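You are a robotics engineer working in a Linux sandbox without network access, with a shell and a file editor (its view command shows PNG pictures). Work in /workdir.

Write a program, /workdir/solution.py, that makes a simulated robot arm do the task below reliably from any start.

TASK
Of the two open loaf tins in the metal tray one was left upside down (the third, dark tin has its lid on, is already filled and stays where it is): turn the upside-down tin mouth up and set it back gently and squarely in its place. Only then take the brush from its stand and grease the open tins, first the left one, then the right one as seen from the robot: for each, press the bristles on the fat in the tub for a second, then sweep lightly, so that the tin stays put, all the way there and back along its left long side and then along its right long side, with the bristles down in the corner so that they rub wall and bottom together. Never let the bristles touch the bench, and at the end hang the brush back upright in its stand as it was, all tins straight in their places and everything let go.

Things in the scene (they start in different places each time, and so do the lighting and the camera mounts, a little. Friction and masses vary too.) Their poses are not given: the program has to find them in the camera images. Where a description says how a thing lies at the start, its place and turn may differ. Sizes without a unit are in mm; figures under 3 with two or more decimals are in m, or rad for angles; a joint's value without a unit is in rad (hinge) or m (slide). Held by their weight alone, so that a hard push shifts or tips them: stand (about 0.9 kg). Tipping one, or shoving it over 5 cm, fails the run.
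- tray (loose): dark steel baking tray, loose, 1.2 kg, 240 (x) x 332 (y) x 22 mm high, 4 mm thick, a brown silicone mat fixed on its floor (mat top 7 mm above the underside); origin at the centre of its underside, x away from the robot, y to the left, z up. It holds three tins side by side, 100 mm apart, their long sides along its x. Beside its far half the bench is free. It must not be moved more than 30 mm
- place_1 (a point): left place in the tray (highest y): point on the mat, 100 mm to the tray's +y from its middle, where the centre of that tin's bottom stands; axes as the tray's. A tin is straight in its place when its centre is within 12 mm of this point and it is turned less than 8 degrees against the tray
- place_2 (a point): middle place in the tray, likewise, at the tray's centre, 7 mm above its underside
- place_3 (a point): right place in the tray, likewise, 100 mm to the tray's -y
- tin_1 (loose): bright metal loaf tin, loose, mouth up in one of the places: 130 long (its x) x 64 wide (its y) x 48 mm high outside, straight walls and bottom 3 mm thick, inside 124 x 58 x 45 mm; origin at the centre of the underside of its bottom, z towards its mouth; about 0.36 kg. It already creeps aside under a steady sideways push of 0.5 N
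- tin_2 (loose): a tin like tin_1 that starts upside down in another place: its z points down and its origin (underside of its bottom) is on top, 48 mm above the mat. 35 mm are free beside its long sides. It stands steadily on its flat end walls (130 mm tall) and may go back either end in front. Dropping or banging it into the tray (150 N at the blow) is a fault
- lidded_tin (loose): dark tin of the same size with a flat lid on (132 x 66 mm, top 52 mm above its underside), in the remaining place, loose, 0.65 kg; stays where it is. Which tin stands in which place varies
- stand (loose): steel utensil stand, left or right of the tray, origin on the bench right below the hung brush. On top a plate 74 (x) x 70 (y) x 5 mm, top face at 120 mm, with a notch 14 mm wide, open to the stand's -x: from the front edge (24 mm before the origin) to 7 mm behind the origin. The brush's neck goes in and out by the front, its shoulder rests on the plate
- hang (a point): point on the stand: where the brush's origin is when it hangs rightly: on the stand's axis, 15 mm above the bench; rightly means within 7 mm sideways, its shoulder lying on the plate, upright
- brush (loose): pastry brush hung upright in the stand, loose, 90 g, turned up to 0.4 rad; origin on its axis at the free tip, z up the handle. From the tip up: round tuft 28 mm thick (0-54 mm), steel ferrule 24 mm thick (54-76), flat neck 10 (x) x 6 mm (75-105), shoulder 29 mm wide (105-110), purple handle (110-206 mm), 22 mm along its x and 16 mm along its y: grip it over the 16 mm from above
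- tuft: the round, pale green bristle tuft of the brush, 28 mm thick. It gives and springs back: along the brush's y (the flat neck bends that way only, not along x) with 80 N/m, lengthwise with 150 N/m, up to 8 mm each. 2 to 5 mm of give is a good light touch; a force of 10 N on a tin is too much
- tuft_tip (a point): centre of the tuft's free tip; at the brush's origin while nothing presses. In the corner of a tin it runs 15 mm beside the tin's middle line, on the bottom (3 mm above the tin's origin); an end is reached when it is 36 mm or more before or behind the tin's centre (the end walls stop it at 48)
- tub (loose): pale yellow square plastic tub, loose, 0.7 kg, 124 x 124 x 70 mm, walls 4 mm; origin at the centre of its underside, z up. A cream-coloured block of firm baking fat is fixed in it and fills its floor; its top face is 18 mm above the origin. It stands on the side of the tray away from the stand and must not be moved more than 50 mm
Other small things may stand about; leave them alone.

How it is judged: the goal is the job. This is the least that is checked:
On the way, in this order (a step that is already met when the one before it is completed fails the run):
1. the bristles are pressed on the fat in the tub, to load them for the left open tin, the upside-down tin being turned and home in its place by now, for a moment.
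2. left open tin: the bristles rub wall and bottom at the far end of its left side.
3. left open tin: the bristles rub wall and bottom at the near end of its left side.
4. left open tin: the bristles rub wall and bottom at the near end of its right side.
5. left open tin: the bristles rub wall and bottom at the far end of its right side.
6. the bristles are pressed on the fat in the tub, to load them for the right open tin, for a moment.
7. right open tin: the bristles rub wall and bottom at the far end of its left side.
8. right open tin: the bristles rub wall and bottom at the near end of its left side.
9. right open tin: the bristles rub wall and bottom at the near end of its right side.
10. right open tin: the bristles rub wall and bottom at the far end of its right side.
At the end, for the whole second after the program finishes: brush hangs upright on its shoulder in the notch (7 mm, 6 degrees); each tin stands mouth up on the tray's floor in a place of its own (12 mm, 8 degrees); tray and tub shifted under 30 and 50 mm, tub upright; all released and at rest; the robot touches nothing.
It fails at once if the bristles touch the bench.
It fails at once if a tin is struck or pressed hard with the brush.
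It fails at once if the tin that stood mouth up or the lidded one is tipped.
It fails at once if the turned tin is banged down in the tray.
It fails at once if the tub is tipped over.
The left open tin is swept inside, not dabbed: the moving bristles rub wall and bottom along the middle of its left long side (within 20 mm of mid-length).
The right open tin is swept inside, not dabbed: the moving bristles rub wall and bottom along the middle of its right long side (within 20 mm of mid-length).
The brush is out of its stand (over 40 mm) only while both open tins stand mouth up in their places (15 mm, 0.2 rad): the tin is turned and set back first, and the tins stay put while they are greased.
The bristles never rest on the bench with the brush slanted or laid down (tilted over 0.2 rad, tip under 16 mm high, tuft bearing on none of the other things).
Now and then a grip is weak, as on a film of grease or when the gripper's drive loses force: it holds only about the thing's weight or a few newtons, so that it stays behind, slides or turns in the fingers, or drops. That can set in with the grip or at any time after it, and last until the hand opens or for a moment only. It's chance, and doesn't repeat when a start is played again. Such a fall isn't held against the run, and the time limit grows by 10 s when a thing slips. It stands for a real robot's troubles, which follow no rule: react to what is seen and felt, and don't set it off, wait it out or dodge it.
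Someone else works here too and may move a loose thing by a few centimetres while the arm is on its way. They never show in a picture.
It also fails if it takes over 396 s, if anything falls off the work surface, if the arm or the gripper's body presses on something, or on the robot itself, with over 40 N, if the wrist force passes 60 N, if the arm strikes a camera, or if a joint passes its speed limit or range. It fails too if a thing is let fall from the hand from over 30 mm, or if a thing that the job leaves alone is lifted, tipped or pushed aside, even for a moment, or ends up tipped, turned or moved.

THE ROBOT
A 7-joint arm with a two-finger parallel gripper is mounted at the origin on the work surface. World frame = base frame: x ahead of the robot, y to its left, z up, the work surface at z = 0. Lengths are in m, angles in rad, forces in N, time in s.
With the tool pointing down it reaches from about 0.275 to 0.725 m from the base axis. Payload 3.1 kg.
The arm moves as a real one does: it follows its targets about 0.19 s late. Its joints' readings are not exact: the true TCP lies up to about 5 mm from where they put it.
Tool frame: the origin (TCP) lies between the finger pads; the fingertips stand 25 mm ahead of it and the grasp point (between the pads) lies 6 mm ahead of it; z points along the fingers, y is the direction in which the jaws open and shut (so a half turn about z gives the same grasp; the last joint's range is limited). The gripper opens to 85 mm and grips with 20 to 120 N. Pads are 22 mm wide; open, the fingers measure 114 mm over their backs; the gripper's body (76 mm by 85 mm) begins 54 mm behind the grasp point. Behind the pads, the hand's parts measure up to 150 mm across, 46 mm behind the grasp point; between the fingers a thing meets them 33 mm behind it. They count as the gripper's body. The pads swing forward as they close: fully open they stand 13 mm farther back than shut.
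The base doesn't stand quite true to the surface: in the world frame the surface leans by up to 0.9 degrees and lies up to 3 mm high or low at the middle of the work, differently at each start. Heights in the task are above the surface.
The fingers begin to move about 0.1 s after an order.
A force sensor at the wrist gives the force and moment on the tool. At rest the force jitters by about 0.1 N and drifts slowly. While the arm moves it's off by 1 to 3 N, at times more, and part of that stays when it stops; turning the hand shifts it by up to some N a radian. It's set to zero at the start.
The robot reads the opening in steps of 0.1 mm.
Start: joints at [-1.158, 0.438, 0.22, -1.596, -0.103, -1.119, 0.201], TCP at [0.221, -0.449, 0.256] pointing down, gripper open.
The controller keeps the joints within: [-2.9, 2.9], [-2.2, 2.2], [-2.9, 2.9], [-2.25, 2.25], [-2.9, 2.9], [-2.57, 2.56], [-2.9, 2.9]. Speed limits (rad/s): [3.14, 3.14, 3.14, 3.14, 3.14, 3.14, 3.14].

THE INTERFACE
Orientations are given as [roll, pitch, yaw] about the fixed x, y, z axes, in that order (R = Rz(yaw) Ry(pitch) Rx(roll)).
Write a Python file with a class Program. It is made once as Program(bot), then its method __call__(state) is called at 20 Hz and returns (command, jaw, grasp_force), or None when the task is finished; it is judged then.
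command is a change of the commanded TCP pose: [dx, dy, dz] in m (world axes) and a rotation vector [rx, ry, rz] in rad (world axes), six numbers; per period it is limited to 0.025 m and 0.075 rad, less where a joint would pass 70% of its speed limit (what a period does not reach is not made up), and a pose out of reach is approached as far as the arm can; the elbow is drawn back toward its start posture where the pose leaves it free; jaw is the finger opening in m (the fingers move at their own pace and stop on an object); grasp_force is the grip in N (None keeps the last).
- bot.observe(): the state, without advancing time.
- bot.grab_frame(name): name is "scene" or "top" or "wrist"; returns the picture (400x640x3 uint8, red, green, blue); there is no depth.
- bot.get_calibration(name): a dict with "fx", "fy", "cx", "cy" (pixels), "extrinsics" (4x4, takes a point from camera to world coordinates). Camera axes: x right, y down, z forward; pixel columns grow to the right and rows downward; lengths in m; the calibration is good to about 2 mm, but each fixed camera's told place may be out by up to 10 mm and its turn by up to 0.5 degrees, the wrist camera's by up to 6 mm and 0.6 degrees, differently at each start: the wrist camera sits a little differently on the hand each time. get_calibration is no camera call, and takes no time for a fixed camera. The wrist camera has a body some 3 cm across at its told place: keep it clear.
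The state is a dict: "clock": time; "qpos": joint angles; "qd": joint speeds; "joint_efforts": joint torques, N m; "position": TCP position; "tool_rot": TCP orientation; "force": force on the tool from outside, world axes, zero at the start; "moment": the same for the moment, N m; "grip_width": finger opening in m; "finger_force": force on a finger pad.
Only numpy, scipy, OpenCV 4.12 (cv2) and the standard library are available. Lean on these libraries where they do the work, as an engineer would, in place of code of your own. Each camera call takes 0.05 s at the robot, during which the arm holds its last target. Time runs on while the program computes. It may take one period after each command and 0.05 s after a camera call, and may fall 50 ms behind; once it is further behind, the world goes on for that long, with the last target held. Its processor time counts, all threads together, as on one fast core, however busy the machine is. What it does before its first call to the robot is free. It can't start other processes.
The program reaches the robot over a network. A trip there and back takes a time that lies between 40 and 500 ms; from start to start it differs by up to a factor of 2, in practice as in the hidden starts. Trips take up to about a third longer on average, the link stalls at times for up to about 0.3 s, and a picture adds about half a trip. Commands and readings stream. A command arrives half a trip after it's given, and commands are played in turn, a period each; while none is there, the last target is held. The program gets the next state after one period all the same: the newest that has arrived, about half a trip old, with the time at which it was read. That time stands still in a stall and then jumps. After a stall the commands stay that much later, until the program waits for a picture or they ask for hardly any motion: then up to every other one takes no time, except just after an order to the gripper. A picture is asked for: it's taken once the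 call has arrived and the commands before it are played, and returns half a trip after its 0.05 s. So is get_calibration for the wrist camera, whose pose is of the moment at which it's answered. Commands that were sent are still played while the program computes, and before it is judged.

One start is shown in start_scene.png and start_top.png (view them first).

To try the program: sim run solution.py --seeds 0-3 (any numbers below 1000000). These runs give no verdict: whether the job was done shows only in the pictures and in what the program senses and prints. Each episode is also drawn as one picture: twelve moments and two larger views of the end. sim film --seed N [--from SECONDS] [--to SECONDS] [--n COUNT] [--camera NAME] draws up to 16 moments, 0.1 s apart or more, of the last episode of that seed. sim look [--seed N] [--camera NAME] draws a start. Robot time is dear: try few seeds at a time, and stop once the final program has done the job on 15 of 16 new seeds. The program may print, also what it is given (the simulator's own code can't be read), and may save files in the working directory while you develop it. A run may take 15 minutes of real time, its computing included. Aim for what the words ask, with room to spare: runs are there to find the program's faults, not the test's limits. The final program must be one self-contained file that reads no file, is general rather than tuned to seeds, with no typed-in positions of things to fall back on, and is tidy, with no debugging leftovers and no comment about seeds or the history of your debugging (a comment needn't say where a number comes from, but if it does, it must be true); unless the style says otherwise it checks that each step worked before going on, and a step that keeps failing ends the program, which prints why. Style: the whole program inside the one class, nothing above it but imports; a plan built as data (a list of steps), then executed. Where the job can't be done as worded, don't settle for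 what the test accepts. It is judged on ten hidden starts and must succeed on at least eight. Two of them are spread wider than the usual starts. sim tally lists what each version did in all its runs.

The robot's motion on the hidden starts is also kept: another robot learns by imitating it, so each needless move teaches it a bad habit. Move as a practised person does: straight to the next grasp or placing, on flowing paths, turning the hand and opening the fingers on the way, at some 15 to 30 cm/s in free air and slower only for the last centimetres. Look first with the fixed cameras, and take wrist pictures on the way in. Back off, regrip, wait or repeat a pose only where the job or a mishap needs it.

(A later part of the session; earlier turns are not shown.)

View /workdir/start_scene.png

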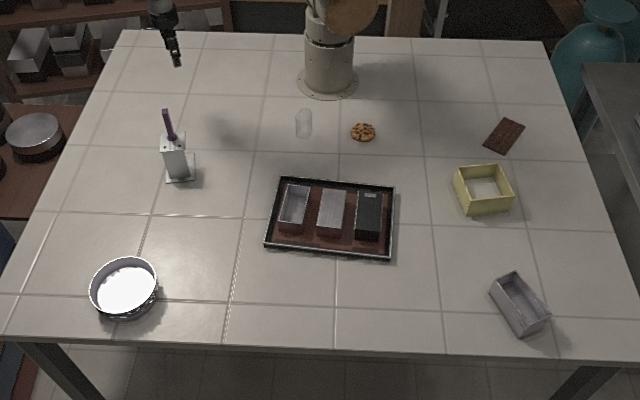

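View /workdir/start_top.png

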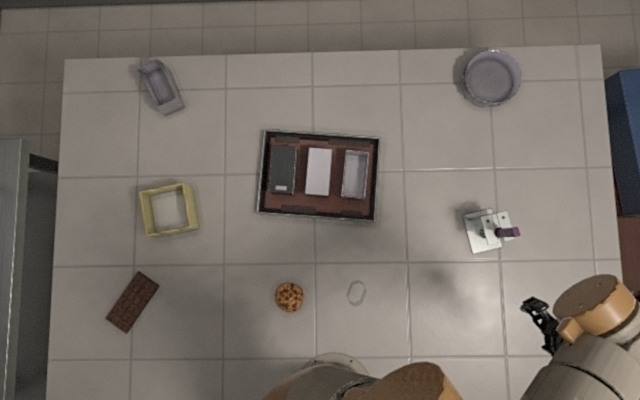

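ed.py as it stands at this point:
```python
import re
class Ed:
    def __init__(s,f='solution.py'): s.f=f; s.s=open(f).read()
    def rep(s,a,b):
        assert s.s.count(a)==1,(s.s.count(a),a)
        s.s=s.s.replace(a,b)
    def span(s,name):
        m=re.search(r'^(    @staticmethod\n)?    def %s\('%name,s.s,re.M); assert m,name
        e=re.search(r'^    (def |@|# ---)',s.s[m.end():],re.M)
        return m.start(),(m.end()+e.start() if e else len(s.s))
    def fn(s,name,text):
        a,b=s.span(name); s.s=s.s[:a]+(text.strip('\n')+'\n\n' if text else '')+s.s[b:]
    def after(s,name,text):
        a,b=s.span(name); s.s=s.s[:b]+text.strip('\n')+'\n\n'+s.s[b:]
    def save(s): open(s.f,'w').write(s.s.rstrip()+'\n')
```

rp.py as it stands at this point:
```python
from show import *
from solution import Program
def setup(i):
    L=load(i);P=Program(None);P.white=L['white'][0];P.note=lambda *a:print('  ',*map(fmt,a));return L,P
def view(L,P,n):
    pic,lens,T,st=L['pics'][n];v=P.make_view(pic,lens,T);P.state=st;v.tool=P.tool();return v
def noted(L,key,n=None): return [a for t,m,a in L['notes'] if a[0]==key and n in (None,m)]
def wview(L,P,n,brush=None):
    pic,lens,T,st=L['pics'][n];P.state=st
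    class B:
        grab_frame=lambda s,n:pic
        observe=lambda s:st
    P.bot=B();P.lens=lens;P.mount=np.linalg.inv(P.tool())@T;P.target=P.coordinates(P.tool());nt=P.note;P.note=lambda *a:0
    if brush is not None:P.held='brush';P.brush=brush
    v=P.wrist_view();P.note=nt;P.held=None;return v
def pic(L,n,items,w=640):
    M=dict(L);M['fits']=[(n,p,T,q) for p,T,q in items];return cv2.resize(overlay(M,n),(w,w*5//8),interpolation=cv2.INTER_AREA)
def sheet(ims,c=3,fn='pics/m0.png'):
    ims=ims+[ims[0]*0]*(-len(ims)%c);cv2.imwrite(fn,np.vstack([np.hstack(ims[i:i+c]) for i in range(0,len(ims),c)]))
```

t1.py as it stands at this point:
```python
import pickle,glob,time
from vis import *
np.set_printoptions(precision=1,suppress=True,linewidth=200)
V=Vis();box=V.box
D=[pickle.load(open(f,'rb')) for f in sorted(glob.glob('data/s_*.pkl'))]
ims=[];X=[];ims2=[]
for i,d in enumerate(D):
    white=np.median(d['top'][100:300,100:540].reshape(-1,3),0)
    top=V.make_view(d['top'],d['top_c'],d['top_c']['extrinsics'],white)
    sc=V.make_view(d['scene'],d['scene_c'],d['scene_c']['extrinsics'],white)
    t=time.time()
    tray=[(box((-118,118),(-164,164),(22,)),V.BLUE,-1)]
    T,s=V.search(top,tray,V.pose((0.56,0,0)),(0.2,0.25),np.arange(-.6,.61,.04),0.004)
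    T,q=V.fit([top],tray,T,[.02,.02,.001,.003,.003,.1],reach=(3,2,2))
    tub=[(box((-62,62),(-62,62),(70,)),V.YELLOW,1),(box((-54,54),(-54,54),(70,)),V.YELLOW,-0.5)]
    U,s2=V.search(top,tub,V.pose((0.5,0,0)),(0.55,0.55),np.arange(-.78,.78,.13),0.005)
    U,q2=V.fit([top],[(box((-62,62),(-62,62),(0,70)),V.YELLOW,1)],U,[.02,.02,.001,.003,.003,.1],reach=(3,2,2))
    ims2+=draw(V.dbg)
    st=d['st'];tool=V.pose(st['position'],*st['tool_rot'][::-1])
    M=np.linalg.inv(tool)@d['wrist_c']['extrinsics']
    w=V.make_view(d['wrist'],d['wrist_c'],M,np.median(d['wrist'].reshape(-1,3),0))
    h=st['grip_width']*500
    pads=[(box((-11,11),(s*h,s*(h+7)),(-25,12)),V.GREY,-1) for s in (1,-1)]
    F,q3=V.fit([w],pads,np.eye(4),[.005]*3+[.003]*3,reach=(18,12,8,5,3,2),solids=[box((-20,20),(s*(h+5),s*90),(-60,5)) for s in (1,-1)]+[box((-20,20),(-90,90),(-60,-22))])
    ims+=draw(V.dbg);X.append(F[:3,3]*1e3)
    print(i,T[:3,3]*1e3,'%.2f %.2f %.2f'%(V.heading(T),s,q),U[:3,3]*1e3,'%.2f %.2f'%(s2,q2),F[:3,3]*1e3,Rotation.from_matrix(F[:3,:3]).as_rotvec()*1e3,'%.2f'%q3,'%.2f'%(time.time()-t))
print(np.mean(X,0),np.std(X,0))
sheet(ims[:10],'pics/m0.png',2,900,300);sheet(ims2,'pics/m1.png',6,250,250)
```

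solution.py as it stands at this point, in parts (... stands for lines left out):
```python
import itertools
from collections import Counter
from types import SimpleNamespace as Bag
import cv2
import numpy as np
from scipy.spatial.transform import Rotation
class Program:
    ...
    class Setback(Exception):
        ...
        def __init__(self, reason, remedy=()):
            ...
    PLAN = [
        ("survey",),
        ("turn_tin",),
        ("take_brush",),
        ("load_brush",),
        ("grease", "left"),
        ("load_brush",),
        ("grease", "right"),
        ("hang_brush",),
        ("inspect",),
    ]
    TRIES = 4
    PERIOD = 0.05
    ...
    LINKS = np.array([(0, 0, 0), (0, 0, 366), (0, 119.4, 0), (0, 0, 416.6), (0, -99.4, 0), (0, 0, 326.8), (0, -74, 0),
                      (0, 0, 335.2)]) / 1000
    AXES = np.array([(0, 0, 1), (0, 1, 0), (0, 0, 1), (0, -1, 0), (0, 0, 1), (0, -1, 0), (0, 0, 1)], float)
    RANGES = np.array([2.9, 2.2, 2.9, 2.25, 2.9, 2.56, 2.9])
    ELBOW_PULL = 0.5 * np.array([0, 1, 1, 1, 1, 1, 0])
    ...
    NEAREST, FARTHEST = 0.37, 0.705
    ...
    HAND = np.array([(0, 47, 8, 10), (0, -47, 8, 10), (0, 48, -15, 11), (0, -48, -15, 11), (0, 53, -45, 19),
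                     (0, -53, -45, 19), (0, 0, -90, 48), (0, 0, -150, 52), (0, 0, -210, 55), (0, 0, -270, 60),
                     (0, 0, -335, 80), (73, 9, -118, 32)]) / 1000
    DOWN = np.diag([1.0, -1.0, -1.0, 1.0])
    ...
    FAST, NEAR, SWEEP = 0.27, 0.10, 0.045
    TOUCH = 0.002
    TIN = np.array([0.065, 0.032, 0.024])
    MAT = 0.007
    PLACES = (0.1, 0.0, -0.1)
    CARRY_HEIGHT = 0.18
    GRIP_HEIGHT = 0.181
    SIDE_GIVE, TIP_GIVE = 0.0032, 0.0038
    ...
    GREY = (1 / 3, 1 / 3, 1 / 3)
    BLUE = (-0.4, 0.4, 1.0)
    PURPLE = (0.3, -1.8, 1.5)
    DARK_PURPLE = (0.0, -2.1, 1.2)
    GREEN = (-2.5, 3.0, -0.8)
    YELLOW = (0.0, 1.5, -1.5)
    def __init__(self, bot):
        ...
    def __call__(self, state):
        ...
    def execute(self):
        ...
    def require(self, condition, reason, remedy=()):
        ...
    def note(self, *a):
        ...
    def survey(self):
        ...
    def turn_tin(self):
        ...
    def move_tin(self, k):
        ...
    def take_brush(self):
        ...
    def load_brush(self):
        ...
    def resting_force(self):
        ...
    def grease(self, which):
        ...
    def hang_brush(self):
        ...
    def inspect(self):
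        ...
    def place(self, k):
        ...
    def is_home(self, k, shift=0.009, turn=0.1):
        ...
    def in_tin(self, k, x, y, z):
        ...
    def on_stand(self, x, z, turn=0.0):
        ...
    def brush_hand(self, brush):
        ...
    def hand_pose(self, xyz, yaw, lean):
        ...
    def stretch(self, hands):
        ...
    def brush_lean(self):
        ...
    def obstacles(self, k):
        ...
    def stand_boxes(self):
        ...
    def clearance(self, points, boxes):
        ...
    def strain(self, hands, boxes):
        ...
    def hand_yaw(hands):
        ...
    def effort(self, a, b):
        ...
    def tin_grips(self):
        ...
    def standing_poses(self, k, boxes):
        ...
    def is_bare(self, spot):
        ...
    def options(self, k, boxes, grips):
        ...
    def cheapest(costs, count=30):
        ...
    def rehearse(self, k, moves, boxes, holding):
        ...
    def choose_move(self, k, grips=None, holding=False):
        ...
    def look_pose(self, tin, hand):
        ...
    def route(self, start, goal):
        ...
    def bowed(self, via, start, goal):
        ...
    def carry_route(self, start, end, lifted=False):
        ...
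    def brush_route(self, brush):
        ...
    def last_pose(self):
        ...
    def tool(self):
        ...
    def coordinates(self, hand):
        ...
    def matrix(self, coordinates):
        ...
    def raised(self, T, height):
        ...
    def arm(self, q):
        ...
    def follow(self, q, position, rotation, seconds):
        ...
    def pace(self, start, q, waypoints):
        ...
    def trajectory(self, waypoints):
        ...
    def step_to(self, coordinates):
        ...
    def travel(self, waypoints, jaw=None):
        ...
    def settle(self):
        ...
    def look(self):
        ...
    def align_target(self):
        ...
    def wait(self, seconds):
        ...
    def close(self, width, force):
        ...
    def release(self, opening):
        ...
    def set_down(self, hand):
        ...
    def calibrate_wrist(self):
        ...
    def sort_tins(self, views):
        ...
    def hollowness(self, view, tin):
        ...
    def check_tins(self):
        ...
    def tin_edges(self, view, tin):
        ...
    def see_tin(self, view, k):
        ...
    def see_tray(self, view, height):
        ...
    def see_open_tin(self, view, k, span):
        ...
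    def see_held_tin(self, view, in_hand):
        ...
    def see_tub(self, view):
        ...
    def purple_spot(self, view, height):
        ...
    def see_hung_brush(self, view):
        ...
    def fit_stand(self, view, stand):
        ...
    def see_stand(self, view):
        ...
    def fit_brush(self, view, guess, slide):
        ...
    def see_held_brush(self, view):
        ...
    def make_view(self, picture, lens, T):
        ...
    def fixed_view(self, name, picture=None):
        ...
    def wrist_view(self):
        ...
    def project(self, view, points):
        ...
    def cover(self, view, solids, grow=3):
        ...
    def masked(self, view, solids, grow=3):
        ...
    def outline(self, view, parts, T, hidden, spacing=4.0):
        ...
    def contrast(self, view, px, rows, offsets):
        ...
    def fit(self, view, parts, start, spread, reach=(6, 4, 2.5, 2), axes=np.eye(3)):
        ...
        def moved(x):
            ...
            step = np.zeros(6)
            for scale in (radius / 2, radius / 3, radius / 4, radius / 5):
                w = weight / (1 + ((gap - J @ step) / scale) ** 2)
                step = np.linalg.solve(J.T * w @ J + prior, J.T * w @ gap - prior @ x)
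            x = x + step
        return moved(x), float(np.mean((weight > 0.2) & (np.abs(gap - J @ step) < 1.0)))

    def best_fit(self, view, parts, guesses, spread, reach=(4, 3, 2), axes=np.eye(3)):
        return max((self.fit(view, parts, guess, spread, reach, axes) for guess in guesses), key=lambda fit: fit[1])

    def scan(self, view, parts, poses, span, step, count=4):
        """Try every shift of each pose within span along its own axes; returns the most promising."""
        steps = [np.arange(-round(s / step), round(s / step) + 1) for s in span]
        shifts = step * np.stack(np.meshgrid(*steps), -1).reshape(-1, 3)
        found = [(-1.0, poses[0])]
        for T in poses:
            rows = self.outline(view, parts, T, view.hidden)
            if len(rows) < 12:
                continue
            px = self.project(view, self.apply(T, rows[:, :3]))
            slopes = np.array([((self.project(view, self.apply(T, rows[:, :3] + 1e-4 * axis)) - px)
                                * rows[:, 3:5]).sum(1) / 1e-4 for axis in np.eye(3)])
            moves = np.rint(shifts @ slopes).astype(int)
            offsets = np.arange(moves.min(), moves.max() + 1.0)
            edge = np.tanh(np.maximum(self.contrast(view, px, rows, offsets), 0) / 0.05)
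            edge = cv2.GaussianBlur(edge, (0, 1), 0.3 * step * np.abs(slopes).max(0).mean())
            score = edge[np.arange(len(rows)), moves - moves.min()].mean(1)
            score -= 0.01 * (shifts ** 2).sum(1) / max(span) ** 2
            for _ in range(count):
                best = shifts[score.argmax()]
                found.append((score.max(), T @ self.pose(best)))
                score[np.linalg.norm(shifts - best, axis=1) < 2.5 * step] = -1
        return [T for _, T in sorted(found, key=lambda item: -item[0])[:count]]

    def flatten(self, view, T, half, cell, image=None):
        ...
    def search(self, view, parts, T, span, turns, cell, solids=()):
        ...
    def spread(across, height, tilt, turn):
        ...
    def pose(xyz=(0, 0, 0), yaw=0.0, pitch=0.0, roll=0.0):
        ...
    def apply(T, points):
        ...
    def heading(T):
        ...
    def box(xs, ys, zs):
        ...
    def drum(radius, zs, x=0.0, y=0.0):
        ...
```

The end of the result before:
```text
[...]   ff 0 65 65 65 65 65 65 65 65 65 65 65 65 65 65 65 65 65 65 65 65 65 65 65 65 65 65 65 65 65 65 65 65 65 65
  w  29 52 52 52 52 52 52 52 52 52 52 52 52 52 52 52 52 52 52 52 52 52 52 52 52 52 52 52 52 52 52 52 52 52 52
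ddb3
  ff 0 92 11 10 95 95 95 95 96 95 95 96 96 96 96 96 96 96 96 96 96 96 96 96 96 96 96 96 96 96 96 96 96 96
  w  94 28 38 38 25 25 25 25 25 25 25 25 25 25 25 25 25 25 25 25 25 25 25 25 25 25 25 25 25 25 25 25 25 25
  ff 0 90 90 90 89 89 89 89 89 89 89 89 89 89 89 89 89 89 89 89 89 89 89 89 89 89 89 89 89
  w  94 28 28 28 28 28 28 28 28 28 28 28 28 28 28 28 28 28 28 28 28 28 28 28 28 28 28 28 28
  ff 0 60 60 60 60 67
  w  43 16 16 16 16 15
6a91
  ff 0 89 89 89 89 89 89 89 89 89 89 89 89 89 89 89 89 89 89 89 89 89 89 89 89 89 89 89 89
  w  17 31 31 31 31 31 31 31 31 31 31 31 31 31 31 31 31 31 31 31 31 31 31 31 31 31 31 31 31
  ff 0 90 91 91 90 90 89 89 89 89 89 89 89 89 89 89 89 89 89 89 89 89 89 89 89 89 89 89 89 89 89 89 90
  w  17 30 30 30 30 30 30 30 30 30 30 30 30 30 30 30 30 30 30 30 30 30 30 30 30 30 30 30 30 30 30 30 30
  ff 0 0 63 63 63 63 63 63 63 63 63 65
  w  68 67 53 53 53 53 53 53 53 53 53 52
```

```bash
cd /workdir && cat > e2.py <<'E'
from ed import Ed
e=Ed()
e.fn('best_fit','''
    def best_fit(self, view, parts, guesses, spread, reach=(4, 3, 2), axes=np.eye(3)):
        """Of the fits from several guesses, the one that explains the most edge."""
        fits = [self.fit(view, parts, guess, spread, reach, axes) for guess in guesses]
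        return max(fits, key=lambda fit: (fit[1] - 0.5) * (10 + len(self.outline(view, parts, fit[0], view.hidden))) ** 0.5)
''')
e.rep('''            score = edge[np.arange(len(rows)), moves - moves.min()].mean(1)
            score -= 0.01 * (shifts ** 2).sum(1) / max(span) ** 2
''','''            score = edge[np.arange(len(rows)), moves - moves.min()].mean(1)
            score = (score - 0.2 - 0.01 * (shifts ** 2).sum(1) / max(span) ** 2) * len(rows) ** 0.5
''')
e.rep('found = [(-1.0, poses[0])]','found = [(-np.inf, poses[0])]')
e.rep("< 2.5 * step] = -1","< 2.5 * step] = -np.inf")
e.save()
E
python3 e2.py; cat > t24.py <<'E'
from rp import *
import time,itertools
ims=[]
for id,ns in [('7d74',[3]),('23c4',[3]),('a0c4',[3,5]),('9728',[3,5]),('ebfb',[3,5]),('e9f0',[3,5]),('ddb3',[3,5]),('6a91',[3,5])]:
    L,P=setup(id)
    for n in ns:
        v=wview(L,P,n)
        d=noted(L,'held',n)[0][1]
        best=max([f for f in L['fits'] if f[0]==n],key=lambda f:f[3])
        T=best[2]@np.linalg.inv(d); ih=np.linalg.inv(v.tool)@T
        t=time.time()
        g=P.scan(v,P.tin_edges,[T],(.008,.001,.008),.001,3)
        F,q=P.best_fit(v,P.tin_edges,g,np.array([.002,.001,.002,.004,.01,.004]),(4,3,2),v.tool[:3,:3])
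        t1=time.time()
        pad=P.pose((0,0,.006))
        seeds=[v.tool@pad@P.pose(pitch=p)@np.linalg.inv(pad)@ih@P.pose((x,0,z)) for p in np.arange(-1.5,1.51,.1) for x in (-.028,-.014,0,.014,.028) for z in (-.014,0,.014)]
        g=P.scan(v,P.tin_edges,seeds,(.0075,0,.0075),.0015,12)
        t2=time.time()
        F2,q2=P.best_fit(v,P.tin_edges,g,np.array([.005,.001,.005,.004,.06,.004]),(8,5,3,2),v.tool[:3,:3])
        print(id,n,'pad',(P.apply(np.linalg.inv(ih),(0,0,.006))*1e3).round(),fmt(np.linalg.inv(T)@F),'%.2f'%q,len(P.outline(v,P.tin_edges,F,v.hidden)),'| wide',fmt(np.linalg.inv(T)@F2),'%.2f'%q2,'%.2f %.2f %.2f'%(t1-t,t2-t1,time.time()-t2))
        ims.append(pic(L,n,[(P.tin_edges(v,F),F,0),(P.tin_edges(v,F2),F2,1)]))
sheet(ims)
E
python3 t24.py
```

View /workdir/pics/m0.png

```text
7d74 3 pad [-39.  -0. -10.] [3.0 -0.2 8.4|-0.0 -0.1 0.0] 0.26 80 | wide [-3.4 -0.2 9.9|-0.0 -13.1 -0.1] 0.99 0.02 2.33 0.12
23c4 3 pad [-40.  -0. -10.] [1.3 -0.2 -1.5|-0.0 -0.1 -0.1] 0.96 124 | wide [1.3 -0.2 -1.5|-0.0 -0.1 -0.1] 0.96 0.03 2.37 0.12
a0c4 3 pad [ 42.  -0. -10.] [0.3 -0.2 -0.7|-0.5 -0.1 0.2] 0.96 145 | wide [0.3 -0.2 -0.7|-0.5 -0.2 0.2] 0.97 0.03 1.85 0.11
a0c4 5 pad [41. -0.  9.] [-8.5 -2.0 2.9|-0.1 0.0 -0.1] 0.68 174 | wide [-15.5 -0.0 -2.3|-0.1 -1.1 -0.0] 0.88 0.03 1.81 0.15
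9728 3 pad [-40.   0. -10.] [3.0 0.1 -0.2|0.0 0.1 0.1] 0.88 81 | wide [13.5 0.1 -0.3|0.0 -0.1 0.1] 0.90 0.02 2.22 0.08
9728 5 pad [-41.   0.   7.] [-0.0 -0.3 -0.9|0.2 -1.7 -0.3] 0.83 182 | wide [10.7 -0.0 32.7|0.1 -40.3 -0.3] 0.95 0.03 1.74 0.12
ebfb 3 pad [-40.  -0.  -9.] [1.1 0.2 2.5|-0.0 0.4 0.0] 0.97 120 | wide [1.0 0.2 2.5|-0.0 0.7 0.0] 0.98 0.03 1.88 0.12
ebfb 5 pad [-41.   0.   9.] [-5.0 -0.3 -0.9|0.0 0.1 0.1] 0.90 232 | wide [-4.9 -0.3 -0.8|0.0 0.4 0.0] 0.91 0.04 2.71 0.16
e9f0 3 pad [-41.   0.  -9.] [0.7 -0.1 1.4|-0.0 0.0 -0.1] 0.89 122 | wide [0.7 -0.1 1.5|-0.0 0.0 -0.1] 0.89 0.02 2.14 0.10
e9f0 5 pad [-41.  -0.   9.] [-3.8 0.1 -1.7|0.0 0.1 0.1] 0.96 233 | wide [0.1 0.1 -1.7|-0.0 0.2 0.1] 0.93 0.04 2.80 0.15
ddb3 3 pad [-40.   0. -10.] [3.0 -0.2 3.2|-0.0 0.1 -0.1] 0.93 82 | wide [14.0 -0.2 3.2|-0.0 0.3 -0.1] 0.93 0.02 2.63 0.11
ddb3 5 pad [-41.  -0.   9.] [0.1 0.6 -1.9|-0.0 -0.7 0.4] 0.96 247 | wide [0.0 0.6 -2.1|-0.1 -1.3 0.3] 0.96 0.04 3.59 0.16
6a91 3 pad [-41.   0.  -8.] [1.0 -0.3 -0.5|0.1 -0.1 -0.1] 0.89 123 | wide [1.1 -0.3 -0.5|0.1 -0.1 -0.1] 0.90 0.03 2.24 0.14
6a91 5 pad [-41.   0.   9.] [-3.1 0.0 0.2|-0.0 0.3 0.1] 0.84 235 | wide [-2.8 0.0 0.2|-0.0 0.4 0.1] 0.93 0.04 3.53 0.14
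```

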